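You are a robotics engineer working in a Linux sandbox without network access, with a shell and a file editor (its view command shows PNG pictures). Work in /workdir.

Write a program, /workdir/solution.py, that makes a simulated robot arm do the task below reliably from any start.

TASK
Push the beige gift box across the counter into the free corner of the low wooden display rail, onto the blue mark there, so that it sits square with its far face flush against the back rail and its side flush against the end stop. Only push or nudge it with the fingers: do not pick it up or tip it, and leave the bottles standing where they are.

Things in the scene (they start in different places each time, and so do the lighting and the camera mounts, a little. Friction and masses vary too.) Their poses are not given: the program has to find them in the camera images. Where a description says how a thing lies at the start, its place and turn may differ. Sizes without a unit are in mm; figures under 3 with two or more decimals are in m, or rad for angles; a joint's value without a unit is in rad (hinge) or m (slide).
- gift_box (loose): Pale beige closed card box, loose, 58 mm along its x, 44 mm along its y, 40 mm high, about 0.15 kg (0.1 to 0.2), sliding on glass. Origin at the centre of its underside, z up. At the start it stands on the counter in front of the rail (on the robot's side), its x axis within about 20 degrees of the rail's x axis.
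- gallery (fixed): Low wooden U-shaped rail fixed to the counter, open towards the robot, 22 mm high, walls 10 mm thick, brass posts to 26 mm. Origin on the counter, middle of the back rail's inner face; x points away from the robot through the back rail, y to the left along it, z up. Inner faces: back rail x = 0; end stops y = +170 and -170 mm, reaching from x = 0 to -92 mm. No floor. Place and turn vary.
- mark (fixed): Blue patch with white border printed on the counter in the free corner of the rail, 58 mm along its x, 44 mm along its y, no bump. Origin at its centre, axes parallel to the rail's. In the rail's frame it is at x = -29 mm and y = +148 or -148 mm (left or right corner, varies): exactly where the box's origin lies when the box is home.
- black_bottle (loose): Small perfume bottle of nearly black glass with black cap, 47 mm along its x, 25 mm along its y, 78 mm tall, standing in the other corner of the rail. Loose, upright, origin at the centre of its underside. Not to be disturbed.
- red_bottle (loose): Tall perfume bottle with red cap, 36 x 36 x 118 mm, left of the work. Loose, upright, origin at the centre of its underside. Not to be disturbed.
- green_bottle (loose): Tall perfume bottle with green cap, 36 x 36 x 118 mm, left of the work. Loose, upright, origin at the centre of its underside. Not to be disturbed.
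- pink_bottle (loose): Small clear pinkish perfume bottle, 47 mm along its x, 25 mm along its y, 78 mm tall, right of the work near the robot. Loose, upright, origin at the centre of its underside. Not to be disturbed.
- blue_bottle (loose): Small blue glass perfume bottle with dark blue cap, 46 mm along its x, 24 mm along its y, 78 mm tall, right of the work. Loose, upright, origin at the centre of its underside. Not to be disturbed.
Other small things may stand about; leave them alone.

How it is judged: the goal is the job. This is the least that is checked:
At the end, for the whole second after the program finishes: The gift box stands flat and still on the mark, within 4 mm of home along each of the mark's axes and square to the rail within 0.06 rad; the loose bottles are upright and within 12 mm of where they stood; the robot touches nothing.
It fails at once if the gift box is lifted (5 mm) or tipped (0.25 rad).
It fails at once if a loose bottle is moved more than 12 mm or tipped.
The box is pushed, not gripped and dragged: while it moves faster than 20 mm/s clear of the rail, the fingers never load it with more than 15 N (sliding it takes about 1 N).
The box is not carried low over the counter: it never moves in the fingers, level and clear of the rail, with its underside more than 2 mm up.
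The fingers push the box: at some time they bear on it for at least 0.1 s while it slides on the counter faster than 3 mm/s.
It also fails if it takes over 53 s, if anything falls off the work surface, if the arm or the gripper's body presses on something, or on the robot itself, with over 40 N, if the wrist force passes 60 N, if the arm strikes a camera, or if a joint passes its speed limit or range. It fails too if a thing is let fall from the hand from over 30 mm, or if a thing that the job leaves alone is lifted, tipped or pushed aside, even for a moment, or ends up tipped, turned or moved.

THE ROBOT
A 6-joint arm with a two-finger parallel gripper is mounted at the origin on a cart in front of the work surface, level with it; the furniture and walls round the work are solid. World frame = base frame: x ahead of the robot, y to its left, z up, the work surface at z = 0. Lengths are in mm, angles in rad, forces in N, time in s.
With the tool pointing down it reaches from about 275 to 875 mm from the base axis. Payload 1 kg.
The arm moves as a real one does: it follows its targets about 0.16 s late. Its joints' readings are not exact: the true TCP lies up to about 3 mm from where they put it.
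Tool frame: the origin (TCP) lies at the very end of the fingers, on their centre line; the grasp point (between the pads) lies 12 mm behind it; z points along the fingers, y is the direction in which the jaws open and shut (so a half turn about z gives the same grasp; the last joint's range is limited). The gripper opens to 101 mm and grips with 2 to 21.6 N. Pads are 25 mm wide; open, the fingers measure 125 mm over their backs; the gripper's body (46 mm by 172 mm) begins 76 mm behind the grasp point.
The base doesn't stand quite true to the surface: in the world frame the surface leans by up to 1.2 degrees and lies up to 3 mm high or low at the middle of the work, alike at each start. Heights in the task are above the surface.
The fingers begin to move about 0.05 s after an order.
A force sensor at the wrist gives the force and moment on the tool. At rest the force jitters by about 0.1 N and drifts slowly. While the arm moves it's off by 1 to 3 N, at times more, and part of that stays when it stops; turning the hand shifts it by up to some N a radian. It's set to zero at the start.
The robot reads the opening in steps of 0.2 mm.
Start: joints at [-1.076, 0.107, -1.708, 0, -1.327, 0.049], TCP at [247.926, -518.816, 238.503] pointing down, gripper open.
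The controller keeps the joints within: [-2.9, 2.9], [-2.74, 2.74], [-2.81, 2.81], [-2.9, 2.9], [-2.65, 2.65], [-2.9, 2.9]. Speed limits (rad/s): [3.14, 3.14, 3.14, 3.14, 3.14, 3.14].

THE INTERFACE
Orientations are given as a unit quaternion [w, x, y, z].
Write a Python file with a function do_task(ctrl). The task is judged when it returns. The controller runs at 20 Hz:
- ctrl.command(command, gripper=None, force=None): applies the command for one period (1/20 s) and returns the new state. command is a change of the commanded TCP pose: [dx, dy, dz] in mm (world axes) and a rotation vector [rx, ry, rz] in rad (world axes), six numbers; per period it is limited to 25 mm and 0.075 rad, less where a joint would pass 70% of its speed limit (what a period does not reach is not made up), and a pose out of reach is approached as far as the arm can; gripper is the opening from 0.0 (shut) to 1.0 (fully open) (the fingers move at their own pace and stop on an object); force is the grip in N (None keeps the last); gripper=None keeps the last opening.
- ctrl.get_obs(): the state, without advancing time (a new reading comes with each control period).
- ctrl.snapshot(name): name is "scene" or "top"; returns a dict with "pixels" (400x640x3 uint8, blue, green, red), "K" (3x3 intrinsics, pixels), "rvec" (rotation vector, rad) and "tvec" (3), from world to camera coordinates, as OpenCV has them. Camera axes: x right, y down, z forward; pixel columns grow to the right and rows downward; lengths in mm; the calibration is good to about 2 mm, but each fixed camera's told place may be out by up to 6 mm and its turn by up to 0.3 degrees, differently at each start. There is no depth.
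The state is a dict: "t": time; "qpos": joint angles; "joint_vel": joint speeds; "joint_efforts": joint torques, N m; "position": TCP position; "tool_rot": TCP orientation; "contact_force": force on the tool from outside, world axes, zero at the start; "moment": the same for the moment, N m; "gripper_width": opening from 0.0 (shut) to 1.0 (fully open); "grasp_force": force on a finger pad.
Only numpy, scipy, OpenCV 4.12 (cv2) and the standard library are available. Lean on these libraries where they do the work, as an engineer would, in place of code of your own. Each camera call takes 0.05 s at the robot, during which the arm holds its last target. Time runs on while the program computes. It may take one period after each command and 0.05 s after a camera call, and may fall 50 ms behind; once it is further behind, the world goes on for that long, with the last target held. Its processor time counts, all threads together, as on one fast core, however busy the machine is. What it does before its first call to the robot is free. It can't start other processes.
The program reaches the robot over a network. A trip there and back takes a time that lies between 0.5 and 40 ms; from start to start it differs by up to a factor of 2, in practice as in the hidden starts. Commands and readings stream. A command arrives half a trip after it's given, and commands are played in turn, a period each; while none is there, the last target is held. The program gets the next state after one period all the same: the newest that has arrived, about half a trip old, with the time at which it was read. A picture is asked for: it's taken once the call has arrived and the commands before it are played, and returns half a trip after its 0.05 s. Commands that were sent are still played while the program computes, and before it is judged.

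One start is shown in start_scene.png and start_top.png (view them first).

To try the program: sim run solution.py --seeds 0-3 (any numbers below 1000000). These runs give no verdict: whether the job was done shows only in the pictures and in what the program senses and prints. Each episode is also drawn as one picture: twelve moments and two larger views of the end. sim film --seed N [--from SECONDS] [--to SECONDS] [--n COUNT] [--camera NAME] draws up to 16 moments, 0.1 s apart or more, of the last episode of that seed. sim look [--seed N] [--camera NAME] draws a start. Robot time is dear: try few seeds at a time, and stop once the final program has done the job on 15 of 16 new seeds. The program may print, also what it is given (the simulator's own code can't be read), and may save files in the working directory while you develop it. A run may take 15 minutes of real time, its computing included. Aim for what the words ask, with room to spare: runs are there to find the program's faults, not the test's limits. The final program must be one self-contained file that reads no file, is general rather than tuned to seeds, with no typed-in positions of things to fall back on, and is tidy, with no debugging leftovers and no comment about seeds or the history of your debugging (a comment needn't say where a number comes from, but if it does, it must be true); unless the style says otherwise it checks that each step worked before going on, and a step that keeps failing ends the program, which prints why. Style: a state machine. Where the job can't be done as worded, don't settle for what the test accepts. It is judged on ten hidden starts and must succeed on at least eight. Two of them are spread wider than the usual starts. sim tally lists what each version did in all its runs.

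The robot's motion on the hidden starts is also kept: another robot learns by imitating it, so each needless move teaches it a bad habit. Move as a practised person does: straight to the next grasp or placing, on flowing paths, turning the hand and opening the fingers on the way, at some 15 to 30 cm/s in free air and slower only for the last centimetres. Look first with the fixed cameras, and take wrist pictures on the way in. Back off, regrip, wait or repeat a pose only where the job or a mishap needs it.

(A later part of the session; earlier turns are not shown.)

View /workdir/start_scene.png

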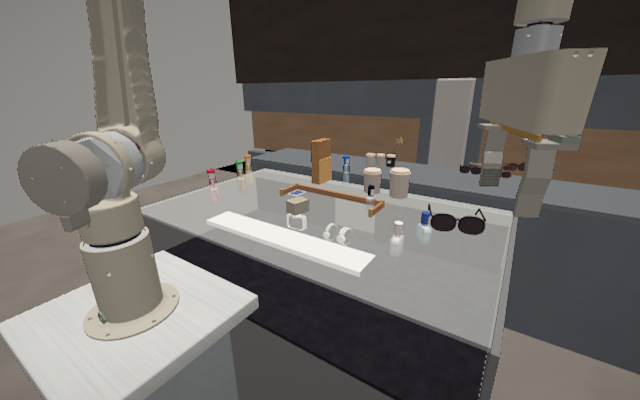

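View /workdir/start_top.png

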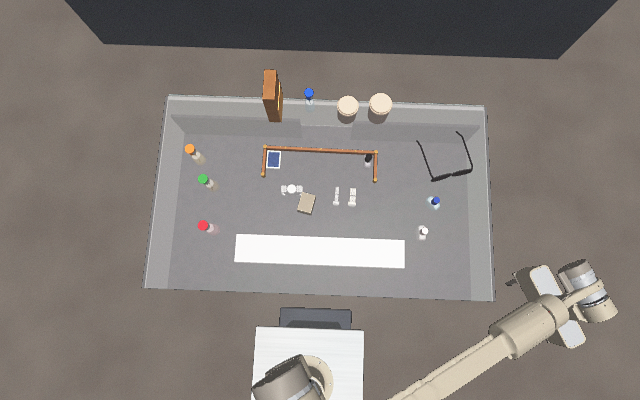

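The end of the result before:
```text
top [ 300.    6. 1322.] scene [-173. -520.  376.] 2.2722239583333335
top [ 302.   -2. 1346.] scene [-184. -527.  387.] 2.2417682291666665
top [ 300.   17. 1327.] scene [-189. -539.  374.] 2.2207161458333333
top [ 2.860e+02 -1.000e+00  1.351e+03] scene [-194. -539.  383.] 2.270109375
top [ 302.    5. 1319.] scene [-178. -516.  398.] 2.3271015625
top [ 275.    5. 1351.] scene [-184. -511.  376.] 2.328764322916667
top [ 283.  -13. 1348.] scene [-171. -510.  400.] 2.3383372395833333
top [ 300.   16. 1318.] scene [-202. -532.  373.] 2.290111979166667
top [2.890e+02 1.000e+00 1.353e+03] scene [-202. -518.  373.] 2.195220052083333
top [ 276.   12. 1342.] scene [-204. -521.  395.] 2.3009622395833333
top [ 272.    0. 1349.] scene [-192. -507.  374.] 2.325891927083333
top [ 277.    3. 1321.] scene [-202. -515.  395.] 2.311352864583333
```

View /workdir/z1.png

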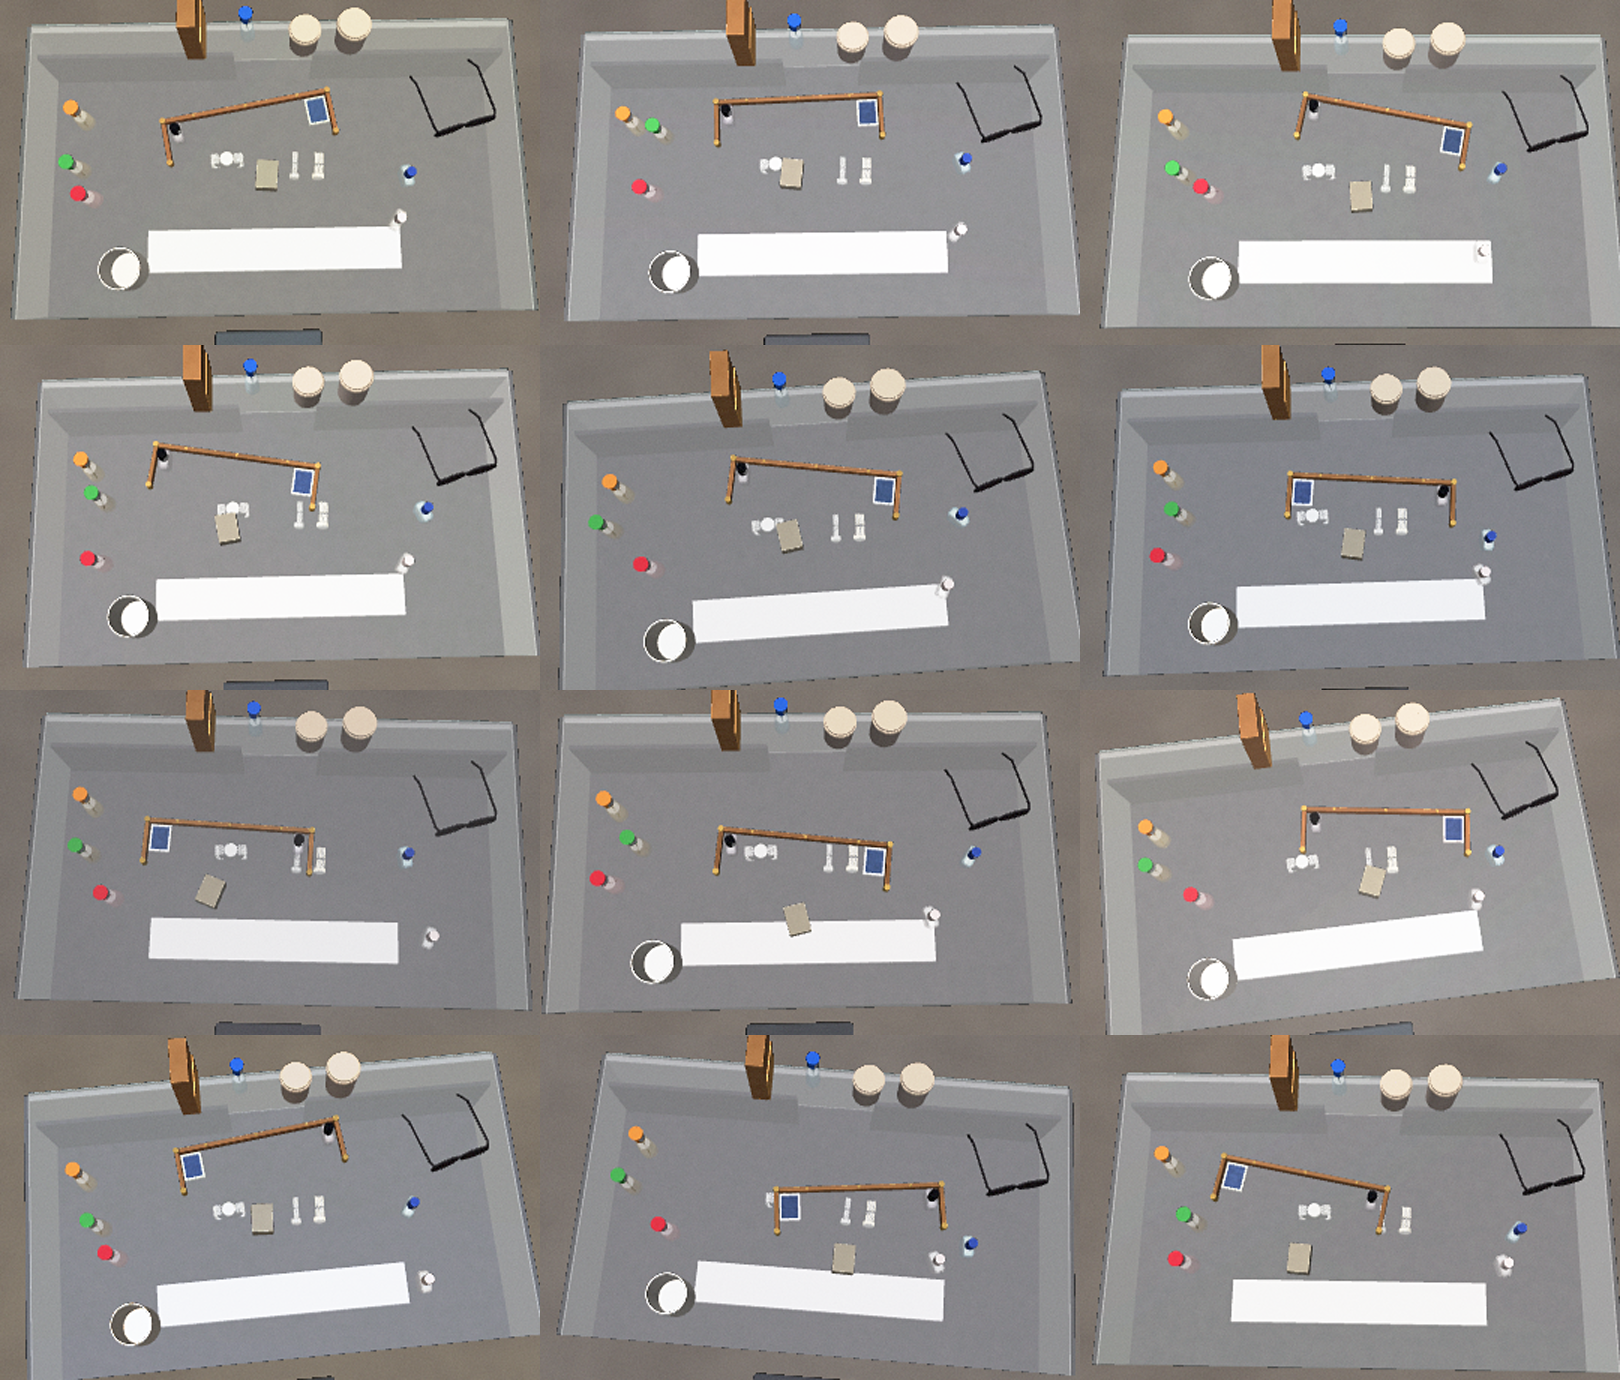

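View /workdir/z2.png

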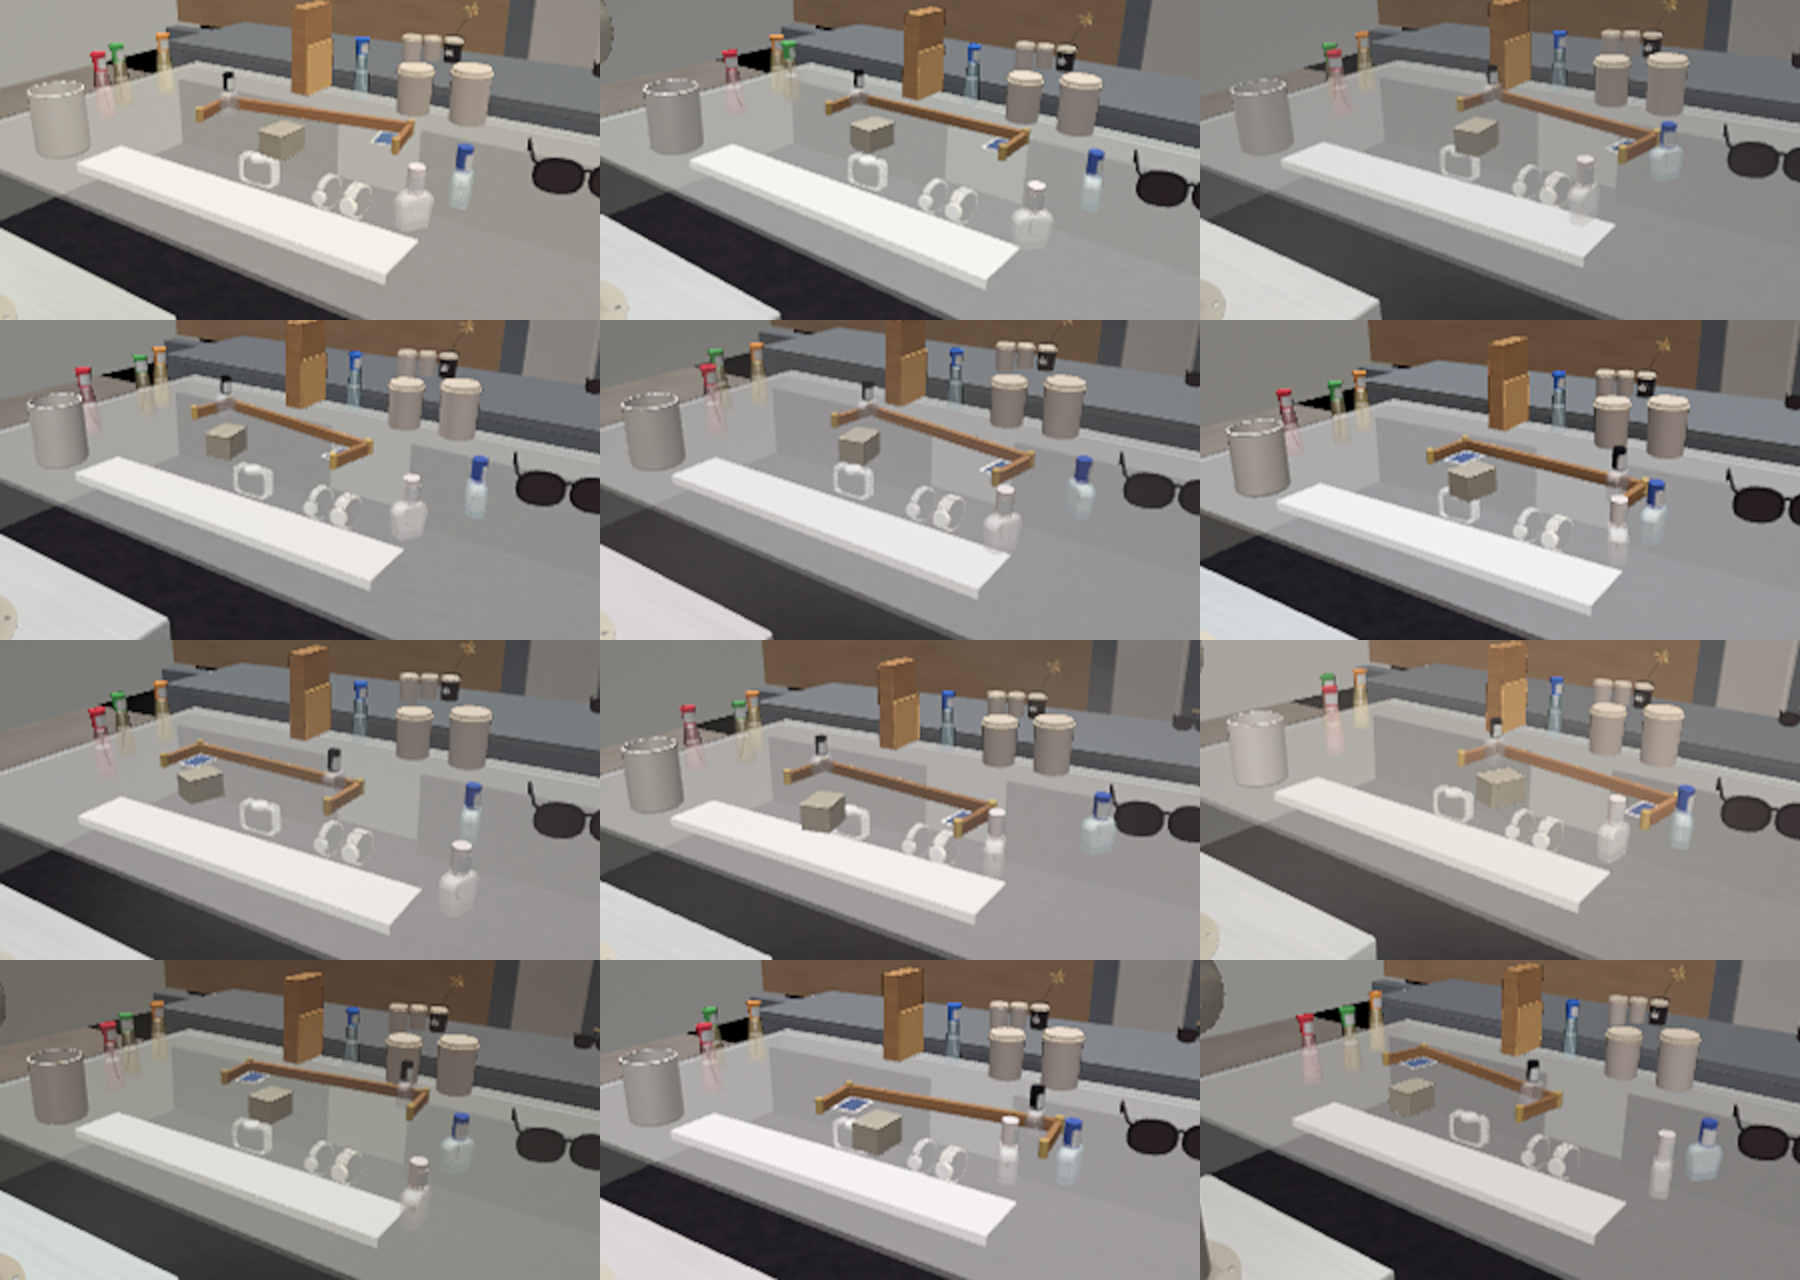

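```bash
cd /workdir; python3 -c "
import cv2
b=cv2.imread('pics/look_1.png');a=cv2.imread('start_top.png')
cv2.imwrite('z2.png',np.hstack([cv2.resize(b[20:240,470:640],None,fx=4,fy=4,interpolation=cv2.INTER_CUBIC),cv2.resize(a[250:360,490:630],None,fx=8,fy=8,interpolation=cv2.INTER_CUBIC)])) if (np:=__import__('numpy')) else 0
"; sim look --seed 1 --camera foo
```

View /workdir/z2.png

```text
refused: cameras: scene, top
```

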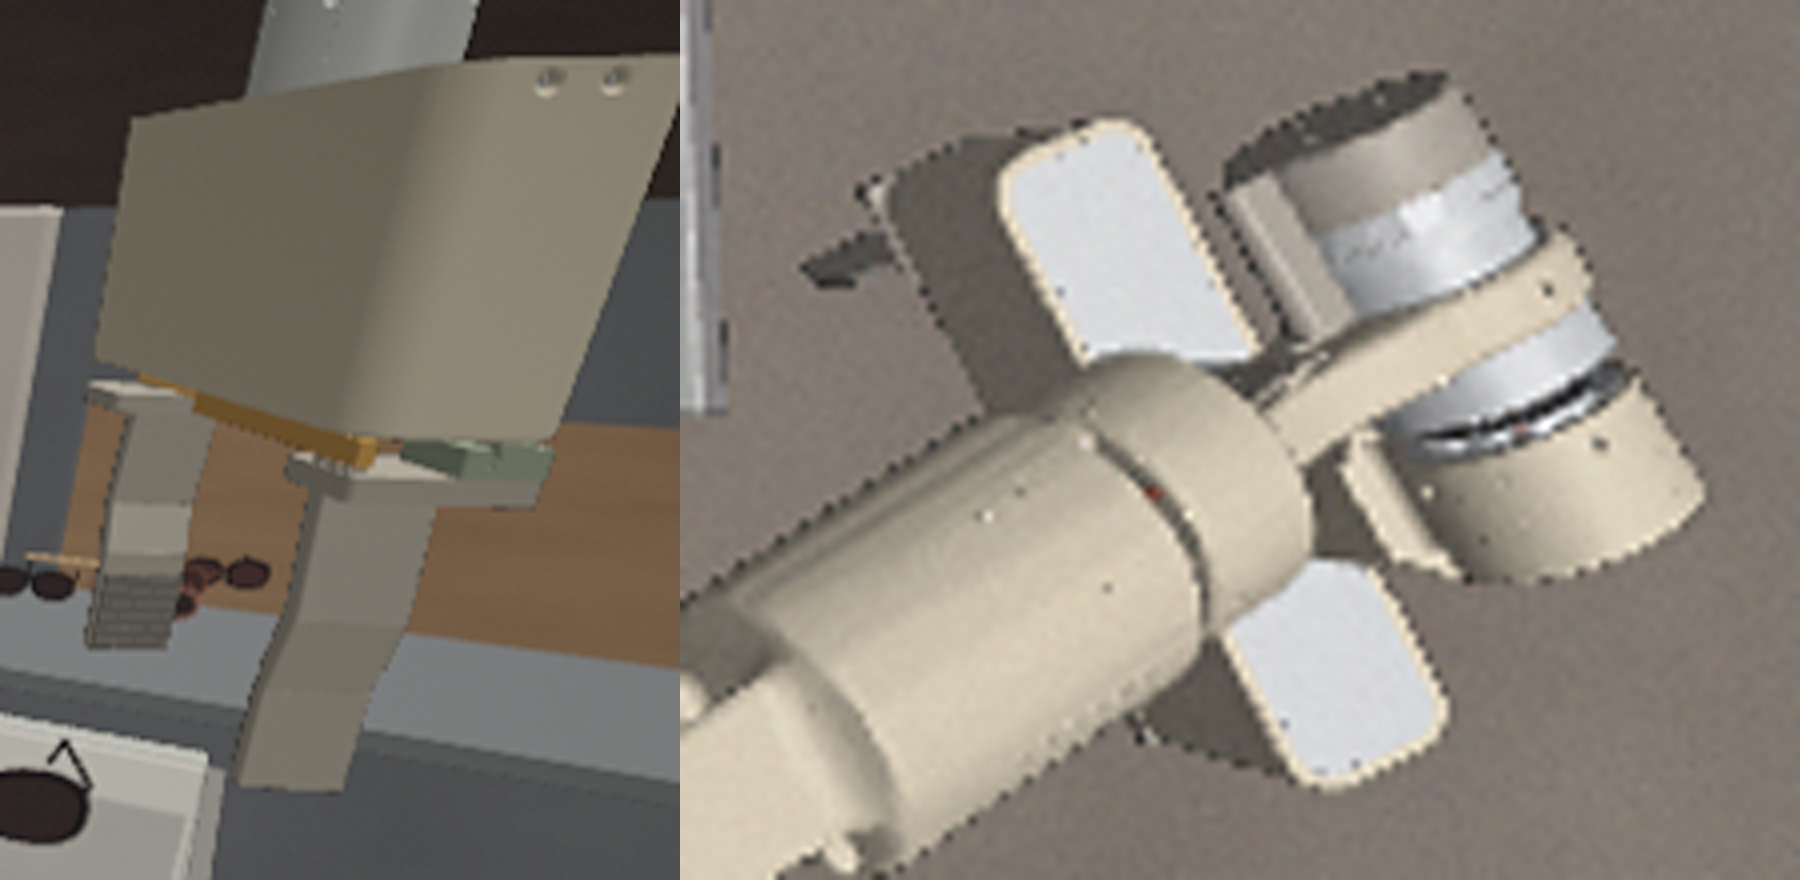

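```bash
cd /workdir; cat > probe.py <<'E'
import pickle, numpy as np, cv2
from scipy.spatial.transform import Rotation as Rot
def do_task(ctrl):
    o=ctrl.get_obs(); log=[]; out={}
    q=o['tool_rot']; S={'p':o['position'].copy(),'R':Rot.from_quat([*q[1:],q[0]])}
    def step(p,R,g=None):
        o=ctrl.command(np.r_[p-S['p'],(R*S['R'].inv()).as_rotvec()],gripper=g); S['p']=p.copy();S['R']=R
        log.append((p.copy(),o)); return o
    def down(y): return Rot.from_euler('z',y)*Rot.from_euler('x',np.pi)
    def go(p,yaw,g=None,T=2):
        p0,R0=S['p'].copy(),S['R']; rv=(down(yaw)*R0.inv()).as_rotvec(); n=int(T*20)
        for i in range(1,n+1):
            s=i/n; s=s*s*(3-2*s); step(p0+s*(np.array(p)-p0),Rot.from_rotvec(s*rv)*R0,g)
        for i in range(8): o=step(S['p'],S['R'])
        return o
    c=ctrl.snapshot('scene'); Rc=cv2.Rodrigues(c['rvec'])[0]; C=-Rc.T@c['tvec']
    a=np.radians(25)
    p=C+[220*np.cos(a),220*np.sin(a),-45]
    o=go(p,a-np.pi,0.2,3.5) if False else go(p,a,0.2,3.0)
    out['a']=(o,ctrl.snapshot('scene'))
    o=go(p,a-np.pi/2,0.0,2.0)
    out['b']=(o,ctrl.snapshot('scene'))
    go([300,-300,200],0,0,2.0)
    for xy in ([370,-120],[370,120],[520,190],[520,-150]):
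        go([*xy,130],0,0,1.5)
        o=go([*xy,14],0,0,1.0); f0=o['contact_force']
        for i in range(100):
            o=step(S['p']-[0,0,.3],S['R'])
            if o['contact_force'][2]-f0[2]>4: break
        print(xy,o['position'],S['p'],o['contact_force']-f0)
        for i in range(8): o=step(S['p'],S['R'])
        print('   ',o['position'],o['contact_force']-f0)
        go([*xy,130],0,0,.8)
    out['log']=log
    pickle.dump(out,open('/workdir/data/probe.pkl','wb'))
E
sim look --seed 0 --camera top; python3 - <<'E'
import pickle,glob,cv2,numpy as np
for f in sorted(glob.glob('/workdir/data/g_*.pkl')):
    d=pickle.load(open(f,'rb'))['top']; print(f,d['tvec'])
    if abs(d['tvec'][0]-1.0314)<.01:
        im=cv2.resize(d['pixels'],None,fx=2,fy=2)
        for xy in ([370,-120],[370,120],[520,190],[520,-150]):
            u=cv2.projectPoints(np.array([[*xy,0.]]),d['rvec'],d['tvec'],d['K'],None)[0].ravel()
            cv2.circle(im,tuple((u*2).astype(int).tolist()),10,(0,0,255),1)
        cv2.imwrite('/workdir/z1.png',im)
E
```

View /workdir/z1.png

```text
picture: /workdir/pics/look_3.png
/workdir/data/g_1799224395138179831.pkl [  -8.51050434  519.09088173 1252.58240352]
/workdir/data/g_1799224395810595693.pkl [  -6.99658728  533.72854056 1272.12955603]
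/workdir/data/g_1799224395850983133.pkl [1.03141871e+00 5.50506931e+02 1.24393819e+03]
/workdir/data/g_1799224396317330318.pkl [3.14834326e-02 5.35575108e+02 1.27347371e+03]
/workdir/data/g_1799224398833997918.pkl [  19.62551156  554.0636051  1234.09708412]
/workdir/data/g_1799224399379924412.pkl [   3.66691599  542.0836699  1267.36517777]
/workdir/data/g_1799224399397296328.pkl [ -34.85394144  525.87383046 1272.63680107]
/workdir/data/g_1799224400081055677.pkl [ -30.30602585  527.17647692 1244.31306095]
/workdir/data/g_1799224402913498767.pkl [  32.0281226   535.9902975  1275.08383378]
/workdir/data/g_1799224403087988147.pkl [  26.59631743  543.0165353  1257.20024577]
/workdir/data/g_1799224403367105073.pkl [ -40.23260534  539.73491829 1265.25783066]
/workdir/data/g_1799224404139461774.pkl [ -20.30109197  547.56749551 1233.16627829]
```

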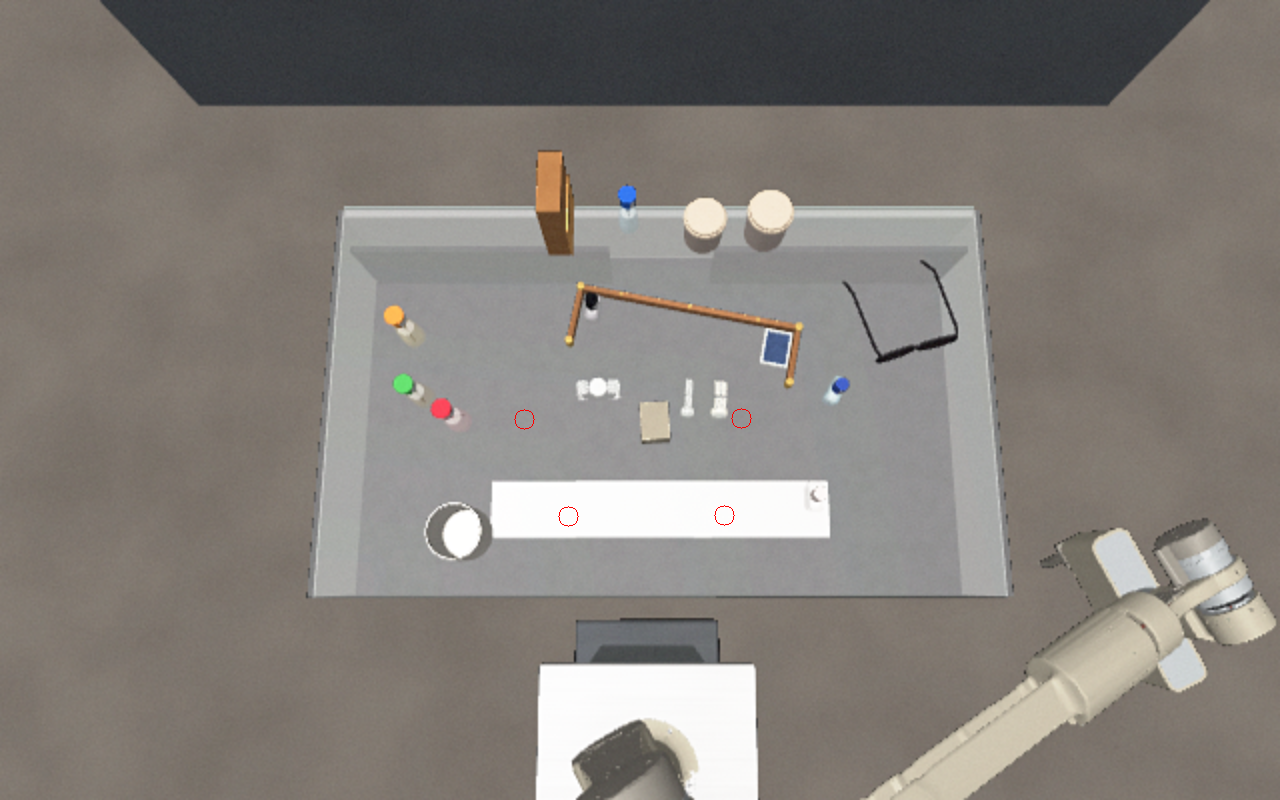

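```bash
cd /workdir; sed -i 's/\[520,190\],\[520,-150\]/[630,20],[520,-150]/' probe.py; sim run probe.py --seeds 0; python3 - <<'E'
import pickle,cv2,numpy as np
from scipy.spatial.transform import Rotation as Rot
d=pickle.load(open('/workdir/data/probe.pkl','rb'))
ims=[]
for k in 'ab':
    o,c=d[k]; q=o['tool_rot'];R=Rot.from_quat([*q[1:],q[0]]).as_matrix()
    print(o['gripper_width'])
    # rectify on the near face of the fingers
    u,v=np.meshgrid(np.arange(-50,50,.125),np.arange(-100,10,.125))
    P=np.stack([np.full_like(u,-12.5),u,v],-1) if k=='a' else np.stack([u,np.full_like(u,6),v],-1)
    W=P.reshape(-1,3)@R.T+o['position']
    X=W@cv2.Rodrigues(c['rvec'])[0].T+c['tvec']; X=X@c['K'].T; m=(X[:,:2]/X[:,2:]).reshape(*u.shape,2).astype('f4')
    im=cv2.remap(c['pixels'],m,None,cv2.INTER_CUBIC); im=cv2.convertScaleAbs(im,alpha=1.5)
    for i in range(0,900,80):
        cv2.line(im,(i,0),(i,900),(0,0,255),1);cv2.line(im,(0,i),(900,i),(0,0,255),1)
    ims.append(im)
cv2.imwrite('/workdir/z1.png',np.hstack(ims))
E
```

View /workdir/z1.png

```text
seed 0: ran (39.85 s)
  peaks (forces smoothed over 0.04 s; joint_speed as a share of its limit): {'wrist_N': 9.9, 'joint_speed': 0.37}
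  printed:
    [370, -120] [ 369.69893331 -120.48117145    3.0874798 ] [ 370.  -120.     0.8] [-1.35646873  0.99492978  5.27244716]
        [ 369.71048878 -120.48626113    3.04311053] [-2.56159035  1.75574175  9.05306554]
    [370, 120] [3.69693306e+02 1.19562841e+02 3.05249022e-01] [370.  120.   -1.9] [-1.90465867 -0.05601329  5.65875181]
        [3.69704661e+02 1.19563047e+02 2.57987241e-01] [-2.93159543 -0.30434808  9.1806097 ]
    [630, 20] [629.76130906  19.50341715  -2.28815211] [630.   20.   -4.9] [-1.44791962  0.64099451  4.1222095 ]
        [629.76807634  19.50514126  -2.33637036] [-2.59057596  0.41373475  6.80136121]
    [520, -150] [ 519.70554643 -150.54736188    1.28845028] [ 520.  -150.    -1.3] [-1.31944867  0.91867221  4.8525064 ]
        [ 519.70127858 -150.5495921     1.2446067 ] [-2.58836732  1.3309219   7.55541106]
seed 0 drawn, picture: /workdir/pics/film_13_0.png
1 run
0.20011911852293032
0.005360333531864206
```

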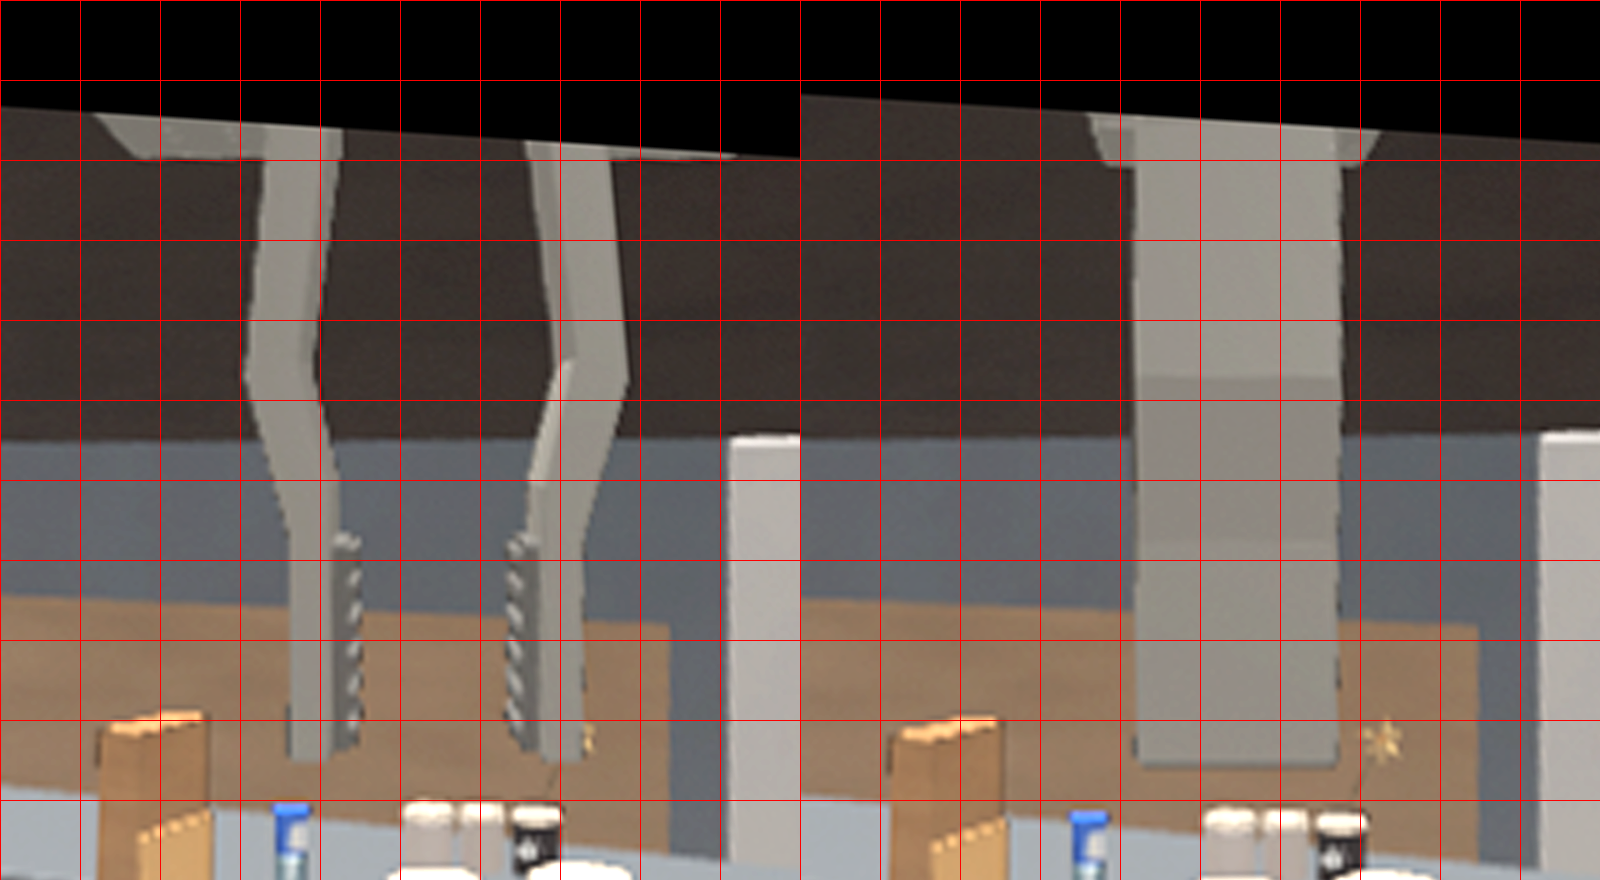

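```bash
cd /workdir; cat > err.py <<'E'
import pickle,glob,cv2,numpy as np
def rect(c,z,x0,x1,y0,y1,s=1):
    X,Y=np.meshgrid(np.arange(x1,x0,-s),np.arange(y1,y0,-s),indexing='ij')
    W=np.stack([X,Y,np.full(X.shape,z)],-1).reshape(-1,3).astype(float)
    P=(W@cv2.Rodrigues(c['rvec'])[0].T+c['tvec'])@c['K'].T
    return cv2.remap(c['pixels'],(P[:,:2]/P[:,2:]).reshape(*X.shape,2).astype('f4'),None,cv2.INTER_CUBIC)
fs=sorted(glob.glob('data/g_*.pkl')); ds=[pickle.load(open(f,'rb')) for f in fs]
for name,a,m in (('glasses',(10,580,800,-520,-330),20),('cups',(70,740,900,-230,-10),20),('hand',(420,130,370,-640,-400),20)):
    ims=[cv2.cvtColor(rect(d['top'],*a,s=.5),cv2.COLOR_BGR2GRAY) for d in ds]
    T=ims[0][2*m:-2*m,2*m:-2*m]
    r=np.array([cv2.minMaxLoc(cv2.matchTemplate(i,T,cv2.TM_CCOEFF_NORMED))[3] for i in ims])[:,::-1]*-.5
    r-=r.mean(0); print(name,r.std(0).round(1));print(r.T.round(1))
cv2.imwrite('z1.png',np.vstack([np.hstack([rect(d['top'],22,350,800,-300,300) for d in ds[i:i+3]]) for i in range(0,12,3)]))
E
python3 err.py
```

View /workdir/z1.png

```text
glasses [4.3 3.7]
[[-4.6  1.9  2.9  5.9 -7.1 -1.6  1.9  1.4 -1.1  0.9  6.4 -7.1]
 [ 8.2 -5.8 -2.2 -0.2  4.8 -0.2 -0.2 -0.8  2.8 -5.2 -0.2 -0.8]]
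cups [4.6 2.8]
[[-4.8  1.8  4.2  6.8 -6.8 -1.2  0.8 -0.2 -0.8  0.8  7.2 -7.8]
 [ 6.6 -4.4 -1.4  0.6  2.6 -1.4  0.1  0.6  1.1 -3.9  0.1 -0.9]]
hand [4.2 4.1]
[[-5.   0.5  0.5  5.  -7.5  1.   2.  -3.   0.5  2.   8.5 -4. ]
 [ 5.9 -6.1 -3.1  0.9  5.4  2.9  1.9 -4.6  2.9 -6.6  2.4 -1.6]]
```

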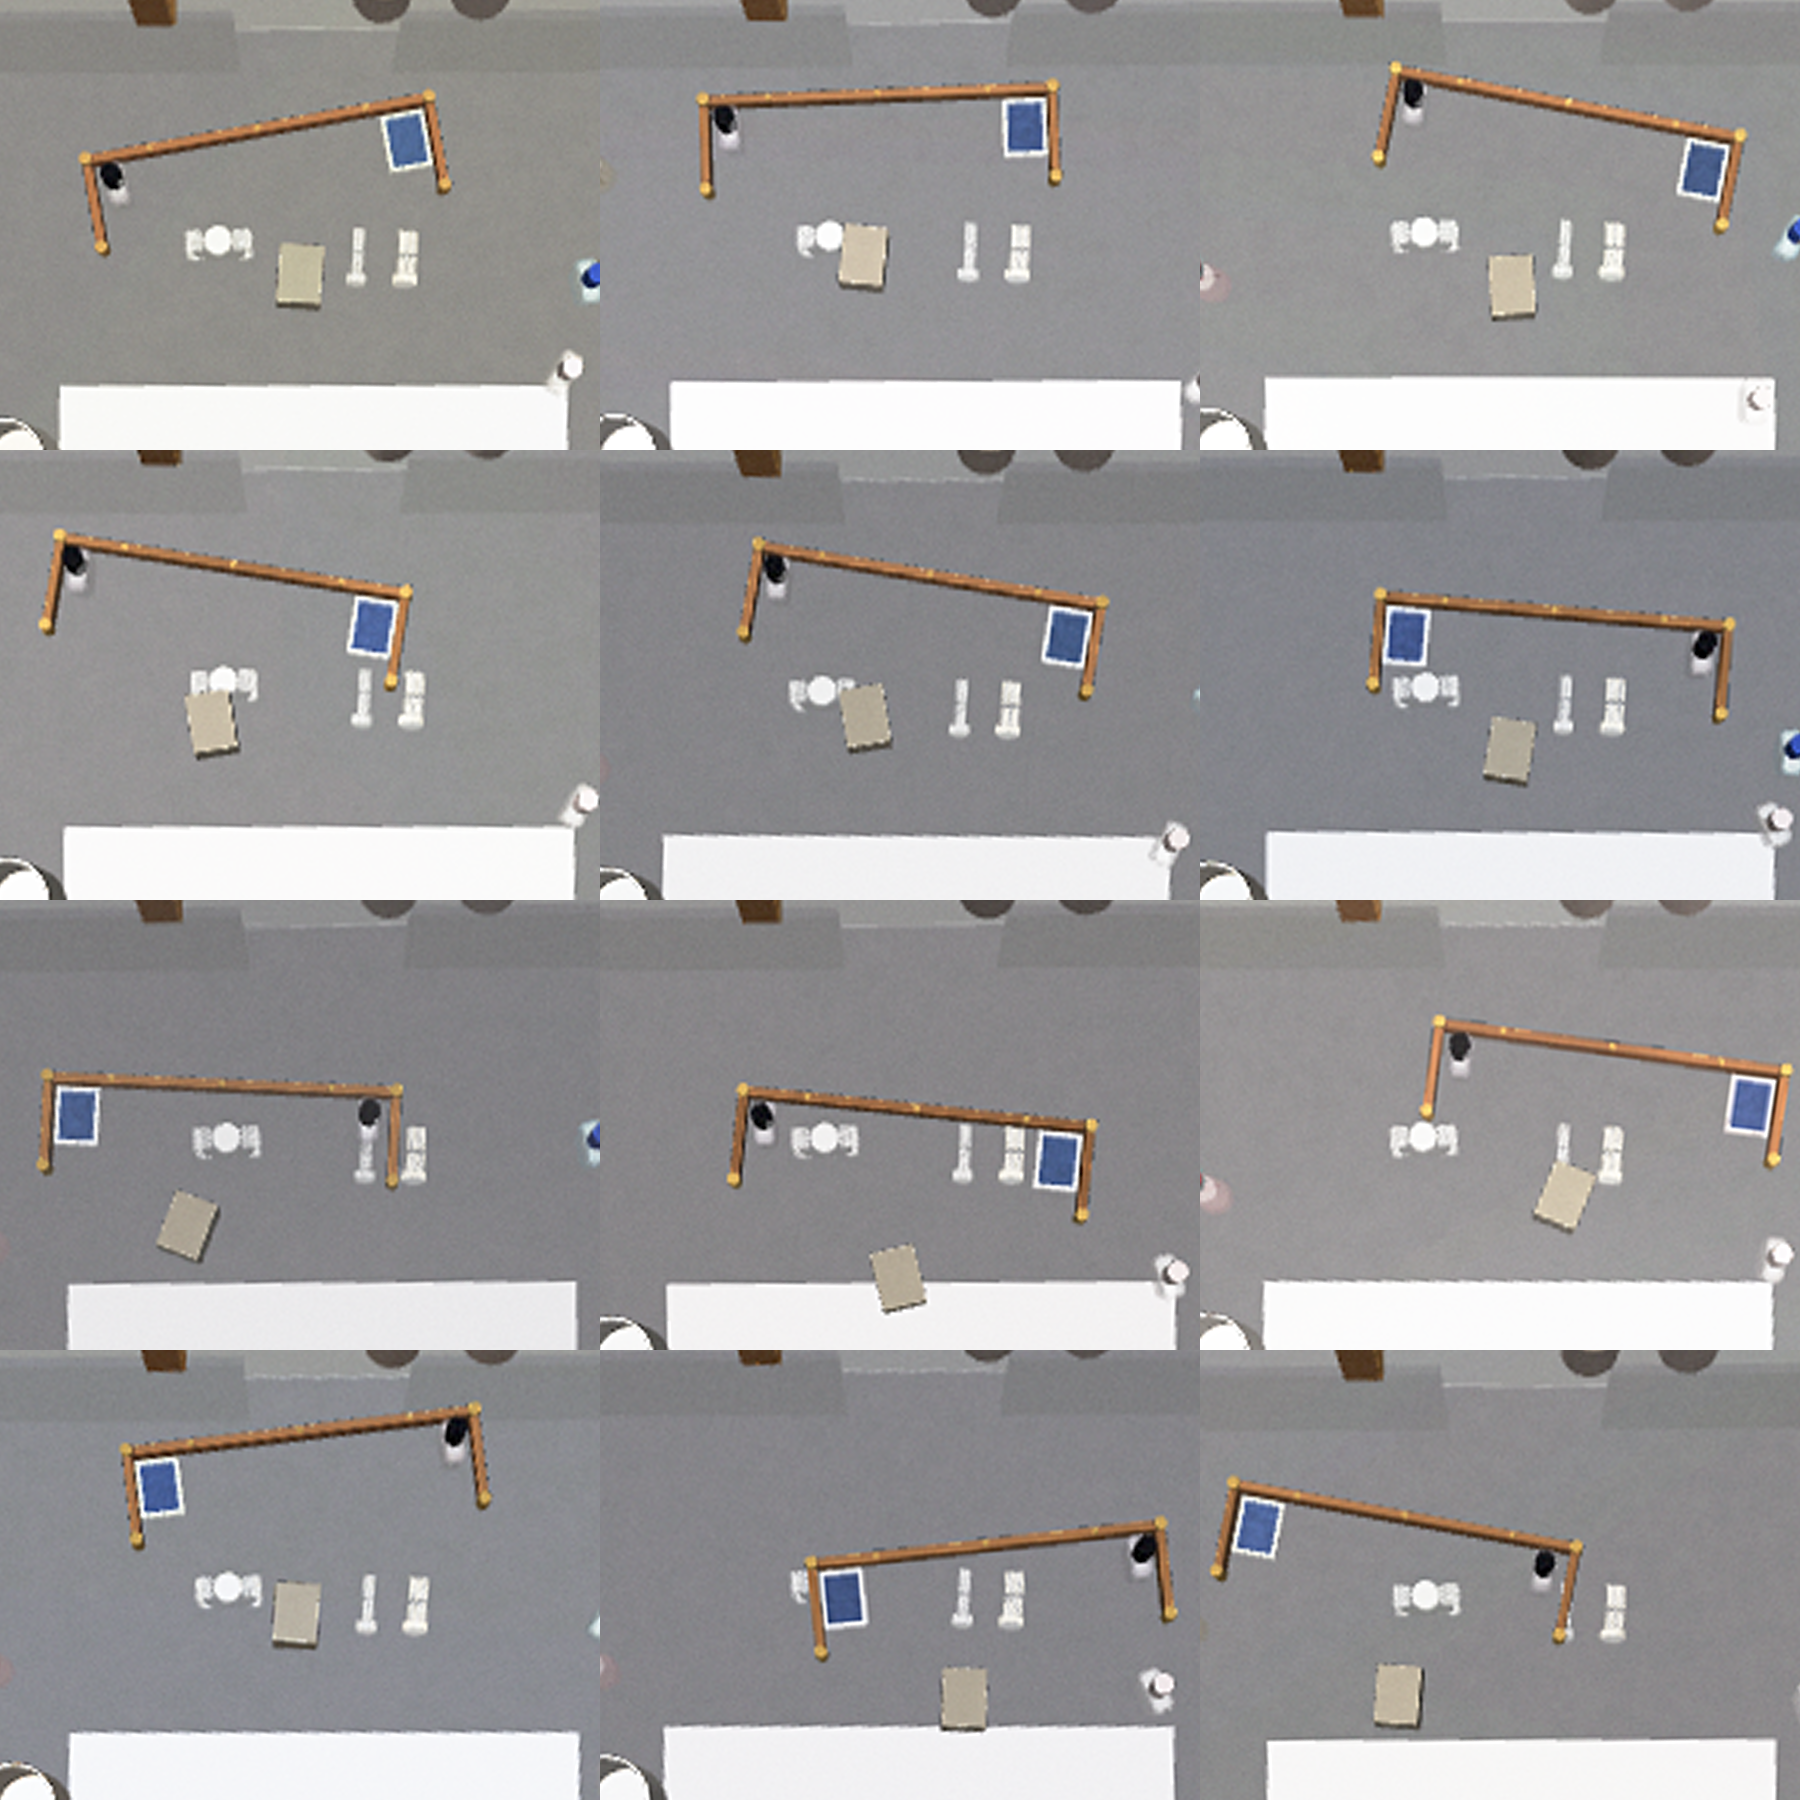

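```bash
cd /workdir; cat > col.py <<'E'
exec(open('err.py').read().split('for name')[0])
B=[(300,275),(863,256),(1512,287),(212,724),(865,717),(1510,750),(188,1226),(898,1277),(1564,1196),(297,1613),(964,1698),(1399,1695)]
M=[(406,140),(1025,127),(1704,170),(372,627),(1067,636),(1406,636),(77,1116),(1057,1161),(1750,1105),(160,1487),(843,1598),(1259,1527)]
ims=[]
for d,b,m in zip(ds,B,M):
    r=rect(d['top'],22,350,800,-300,300).astype(float); g=np.median(r.reshape(-1,3),0)
    f=lambda p:r[p[1]%450-10:p[1]%450+10,p[0]%600-10:p[0]%600+10].mean((0,1))
    n=r/g; c=(n[...,2]-n[...,0])/n.mean(-1)
    print(g.round(),(f(b)/g).round(2),(f(m)/g).round(2),(f((300,420))/g).round(2),np.percentile(c,99).round(2))
    ims.append(np.clip(c*500+60,0,255))
cv2.imwrite('z1.png',cv2.resize(np.vstack([np.hstack(ims[i:i+3]) for i in range(0,12,3)]),None,fx=.7,fy=.7))
d=pickle.load(open('data/probe.pkl','rb'))
L=d['log']; t=np.array([o['t'] for p,o in L]); P=np.array([p for p,o in L]); Q=np.array([o['position'] for p,o in L]); F=np.array([o['contact_force'] for p,o in L])
np.set_printoptions(suppress=True,linewidth=200,precision=2)
for i in range(160,340,3): print(t[i].round(2),P[i],Q[i]-P[i],F[i])
E
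python3 col.py
```

View /workdir/z1.png

```text
[139. 143. 145.] [1.15 1.31 1.33] [1.1  0.75 0.56] [1.78 1.74 1.72] nan
[150. 148. 148.] [1.16 1.32 1.4 ] [0.97 0.64 0.5 ] [1.69 1.71 1.71] nan
[150. 150. 151.] [1.14 1.29 1.36] [0.92 0.63 0.49] [1.68 1.69 1.68] nan
[149. 149. 150.] [1.12 1.26 1.33] [1.08 0.7  0.53] [1.68 1.68 1.67] nan
[137. 133. 134.] [1.1  1.26 1.32] [0.99 0.69 0.52] [1.77 1.82 1.8 ] nan
[139. 133. 132.] [1.1  1.27 1.32] [1.03 0.67 0.52] [1.76 1.81 1.82] nan
[133. 130. 131.] [1.11 1.25 1.31] [1.05 0.74 0.59] [1.77 1.8  1.79] 0.66
[136. 134. 136.] [1.11 1.27 1.33] [1.03 0.7  0.53] [1.74 1.76 1.75] nan
[151. 150. 153.] [1.16 1.32 1.37] [1.07 0.72 0.58] [1.67 1.68 1.65] 0.72
[146. 140. 139.] [1.12 1.27 1.32] [1.04 0.67 0.51] [1.71 1.76 1.76] nan
[137. 133. 134.] [1.11 1.27 1.32] [0.96 0.65 0.5 ] [1.77 1.81 1.8 ] nan
[140. 138. 140.] [1.15 1.32 1.38] [1.13 0.76 0.58] [1.76 1.79 1.77] nan
8.24 [ 300. -300.  200.] [-1.06 -0.6   0.32] [-2.8  -1.    0.32]
8.39 [ 300. -300.  200.] [-0.71 -0.65  0.3 ] [-2.98 -1.29  0.17]
8.54 [ 301.96 -294.96  198.04] [-2.28 -5.46  2.22] [-2.88 -1.13  0.05]
8.69 [ 307.28 -281.28  192.72] [ -4.79 -14.37   6.14] [-3.08 -1.56  0.19]
8.84 [ 315.12 -261.12  184.88] [ -7.85 -20.94   8.31] [-3.28 -1.2  -0.39]
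8.99 [ 324.64 -236.64  175.36] [ -9.74 -25.77  10.28] [-3.19 -2.12  1.1 ]
9.14 [ 335. -210.  165.] [-10.7  -28.52  11.5 ] [-2.24 -1.17  0.78]
9.29 [ 345.36 -183.36  154.64] [-10.81 -28.92  11.75] [-2.27 -1.3  -0.72]
9.44 [ 354.88 -158.88  145.12] [-10.09 -26.98  11.07] [-2.95 -0.51  1.3 ]
9.59 [ 362.72 -138.72  137.28] [ -8.33 -22.77   9.95] [-1.34 -1.35  0.65]
9.74 [ 368.04 -125.04  131.96] [ -6.04 -16.04   7.32] [-2.88 -0.9  -0.14]
9.89 [ 370. -120.  130.] [-2.74 -7.17  3.71] [-3.38 -0.86 -0.33]
10.04 [ 370. -120.  130.] [-0.79 -1.68  1.06] [-2.96 -0.61 -0.19]
10.19 [ 370. -120.  130.] [-0.31 -0.87  0.59] [-2.47 -0.59  0.21]
10.34 [ 370.   -120.    129.16] [-0.35 -0.75  1.2 ] [-2.65 -1.07 -0.07]
10.49 [ 370.   -120.    117.94] [ 0.31 -0.84 10.94] [-2.66 -1.46  0.31]
10.64 [ 370.   -120.     97.32] [ 0.32 -0.74 20.72] [-2.42 -2.32  0.35]
10.79 [ 370. -120.   72.] [-0.07 -0.59 26.04] [-4.21 -2.3   0.51]
10.94 [ 370.   -120.     46.68] [-0.21 -0.55 26.87] [-2.22 -1.72 -0.29]
11.09 [ 370.   -120.     26.06] [-0.52 -0.47 22.59] [-2.45 -1.98 -0.25]
11.24 [ 370.   -120.     14.84] [-0.96 -0.38 13.2 ] [-2.77 -0.53 -0.5 ]
11.39 [ 370. -120.   14.] [-1.24 -0.32  2.73] [-2.88 -1.16 -0.31]
11.54 [ 370. -120.   14.] [ 0.14 -0.66  1.06] [-2.64 -1.19 -0.33]
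11.69 [ 370. -120.   14.] [ 0.19 -0.63  0.79] [-2.99 -1.04  0.23]
11.84 [ 370.  -120.    13.1] [ 0.06 -0.59  1.36] [-2.84 -1.23  0.05]
11.99 [ 370.  -120.    12.2] [-0.22 -0.53  1.3 ] [-2.52 -0.88  0.12]
12.14 [ 370.  -120.    11.3] [-0.31 -0.51  1.21] [-2.57 -1.03 -0.17]
12.29 [ 370.  -120.    10.4] [-0.35 -0.5   1.18] [-2.89 -0.94 -0.03]
12.44 [ 370.  -120.     9.5] [-0.35 -0.5   1.17] [-3.05 -0.57  0.17]
12.59 [ 370.  -120.     8.6] [-0.34 -0.5   1.18] [-2.92 -0.72 -0.08]
12.74 [ 370.  -120.     7.7] [-0.34 -0.49  1.18] [-2.66 -1.09  0.27]
12.89 [ 370.  -120.     6.8] [-0.34 -0.48  1.18] [-2.81 -1.08  0.06]
13.04 [ 370.  -120.     5.9] [-0.34 -0.47  1.18] [-2.58 -1.02  0.37]
13.19 [ 370. -120.    5.] [-0.34 -0.47  1.18] [-2.54 -0.83  0.09]
13.34 [ 370.  -120.     4.1] [-0.34 -0.46  1.18] [-2.77 -0.95  0.13]
13.49 [ 370.  -120.     3.2] [-0.33 -0.46  1.18] [-3.18 -0.86 -0.02]
13.64 [ 370.  -120.     2.3] [-0.34 -0.45  1.18] [-2.82 -1.21 -0.25]
13.79 [ 370.  -120.     1.4] [-0.3  -0.48  1.74] [-3.74 -0.78  2.68]
13.94 [ 370.  -120.     0.8] [-0.31 -0.48  2.26] [-5.13  0.13  7.28]
14.09 [ 370.  -120.     0.8] [-0.29 -0.49  2.25] [-5.51  0.34  9.  ]
14.24 [ 370.  -120.     0.8] [-0.29 -0.48  2.25] [-5.48  0.56  9.56]
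14.39 [ 370.   -120.      6.35] [-0.29 -0.49 -3.31] [-5.62  0.56  9.22]
14.54 [ 370.   -120.     30.77] [ -3.04   0.23 -24.66] [-3.32 -1.11 -1.06]
14.69 [ 370.  -120.    65.4] [ -2.61   0.12 -36.93] [-2.71 -1.23 -0.39]
14.84 [ 370.   -120.    100.03] [ -1.87   0.03 -38.93] [-3.47 -0.48 -1.1 ]
14.99 [ 370.   -120.    124.45] [ -0.96  -0.22 -29.56] [-3.21 -1.14  0.2 ]
15.14 [ 370. -120.  130.] [ -0.46  -0.39 -10.6 ] [-3.64 -0.64  0.52]
15.29 [ 370. -120.  130.] [-1.07 -0.21 -2.62] [-2.88 -0.62 -0.02]
15.44 [ 370. -120.  130.] [-1.39 -0.1  -1.46] [-2.8  -1.06  0.03]
15.59 [ 370.   -116.94  130.  ] [-0.92 -3.27 -0.68] [-2.9  -1.31  0.09]
15.74 [ 370.   -102.22  130.  ] [  0.12 -14.36   0.46] [-1.87 -1.5   0.28]
15.89 [370.  -77.9 130. ] [  0.41 -24.65   0.88] [-2.13 -1.49 -0.43]
16.04 [370.   -46.86 130.  ] [  0.4  -32.26   0.79] [-2.05 -2.15  0.33]
16.19 [370.   -11.98 130.  ] [  0.57 -36.94   0.89] [-2.   -1.4  -0.51]
16.34 [370.    23.86 130.  ] [  0.7  -38.56   0.97] [-1.9  -1.93 -0.17]
16.49 [370.    57.78 130.  ] [  0.25 -37.14   0.88] [-2.7  -0.84  0.24]
16.64 [370.   86.9 130. ] [ -0.8  -32.74   0.16] [-2.61 -0.64  0.31]
16.79 [370.   108.34 130.  ] [ -0.88 -25.02   0.22] [-2.76 -0.76 -0.26]
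16.94 [370.   119.22 130.  ] [ -1.12 -14.17   0.13] [-2.81 -1.14 -0.39]
17.09 [370. 120. 130.] [-0.93 -3.64  0.12] [-2.57 -0.82  0.54]
/workdir/col.py:8: RuntimeWarning: invalid value encountered in divide
  n=r/g; c=(n[...,2]-n[...,0])/n.mean(-1)
[ WARN:0@0.492] global loadsave.cpp:1063 imwrite_ Unsupported depth image for selected encoder is fallbacked to CV_8U.
```

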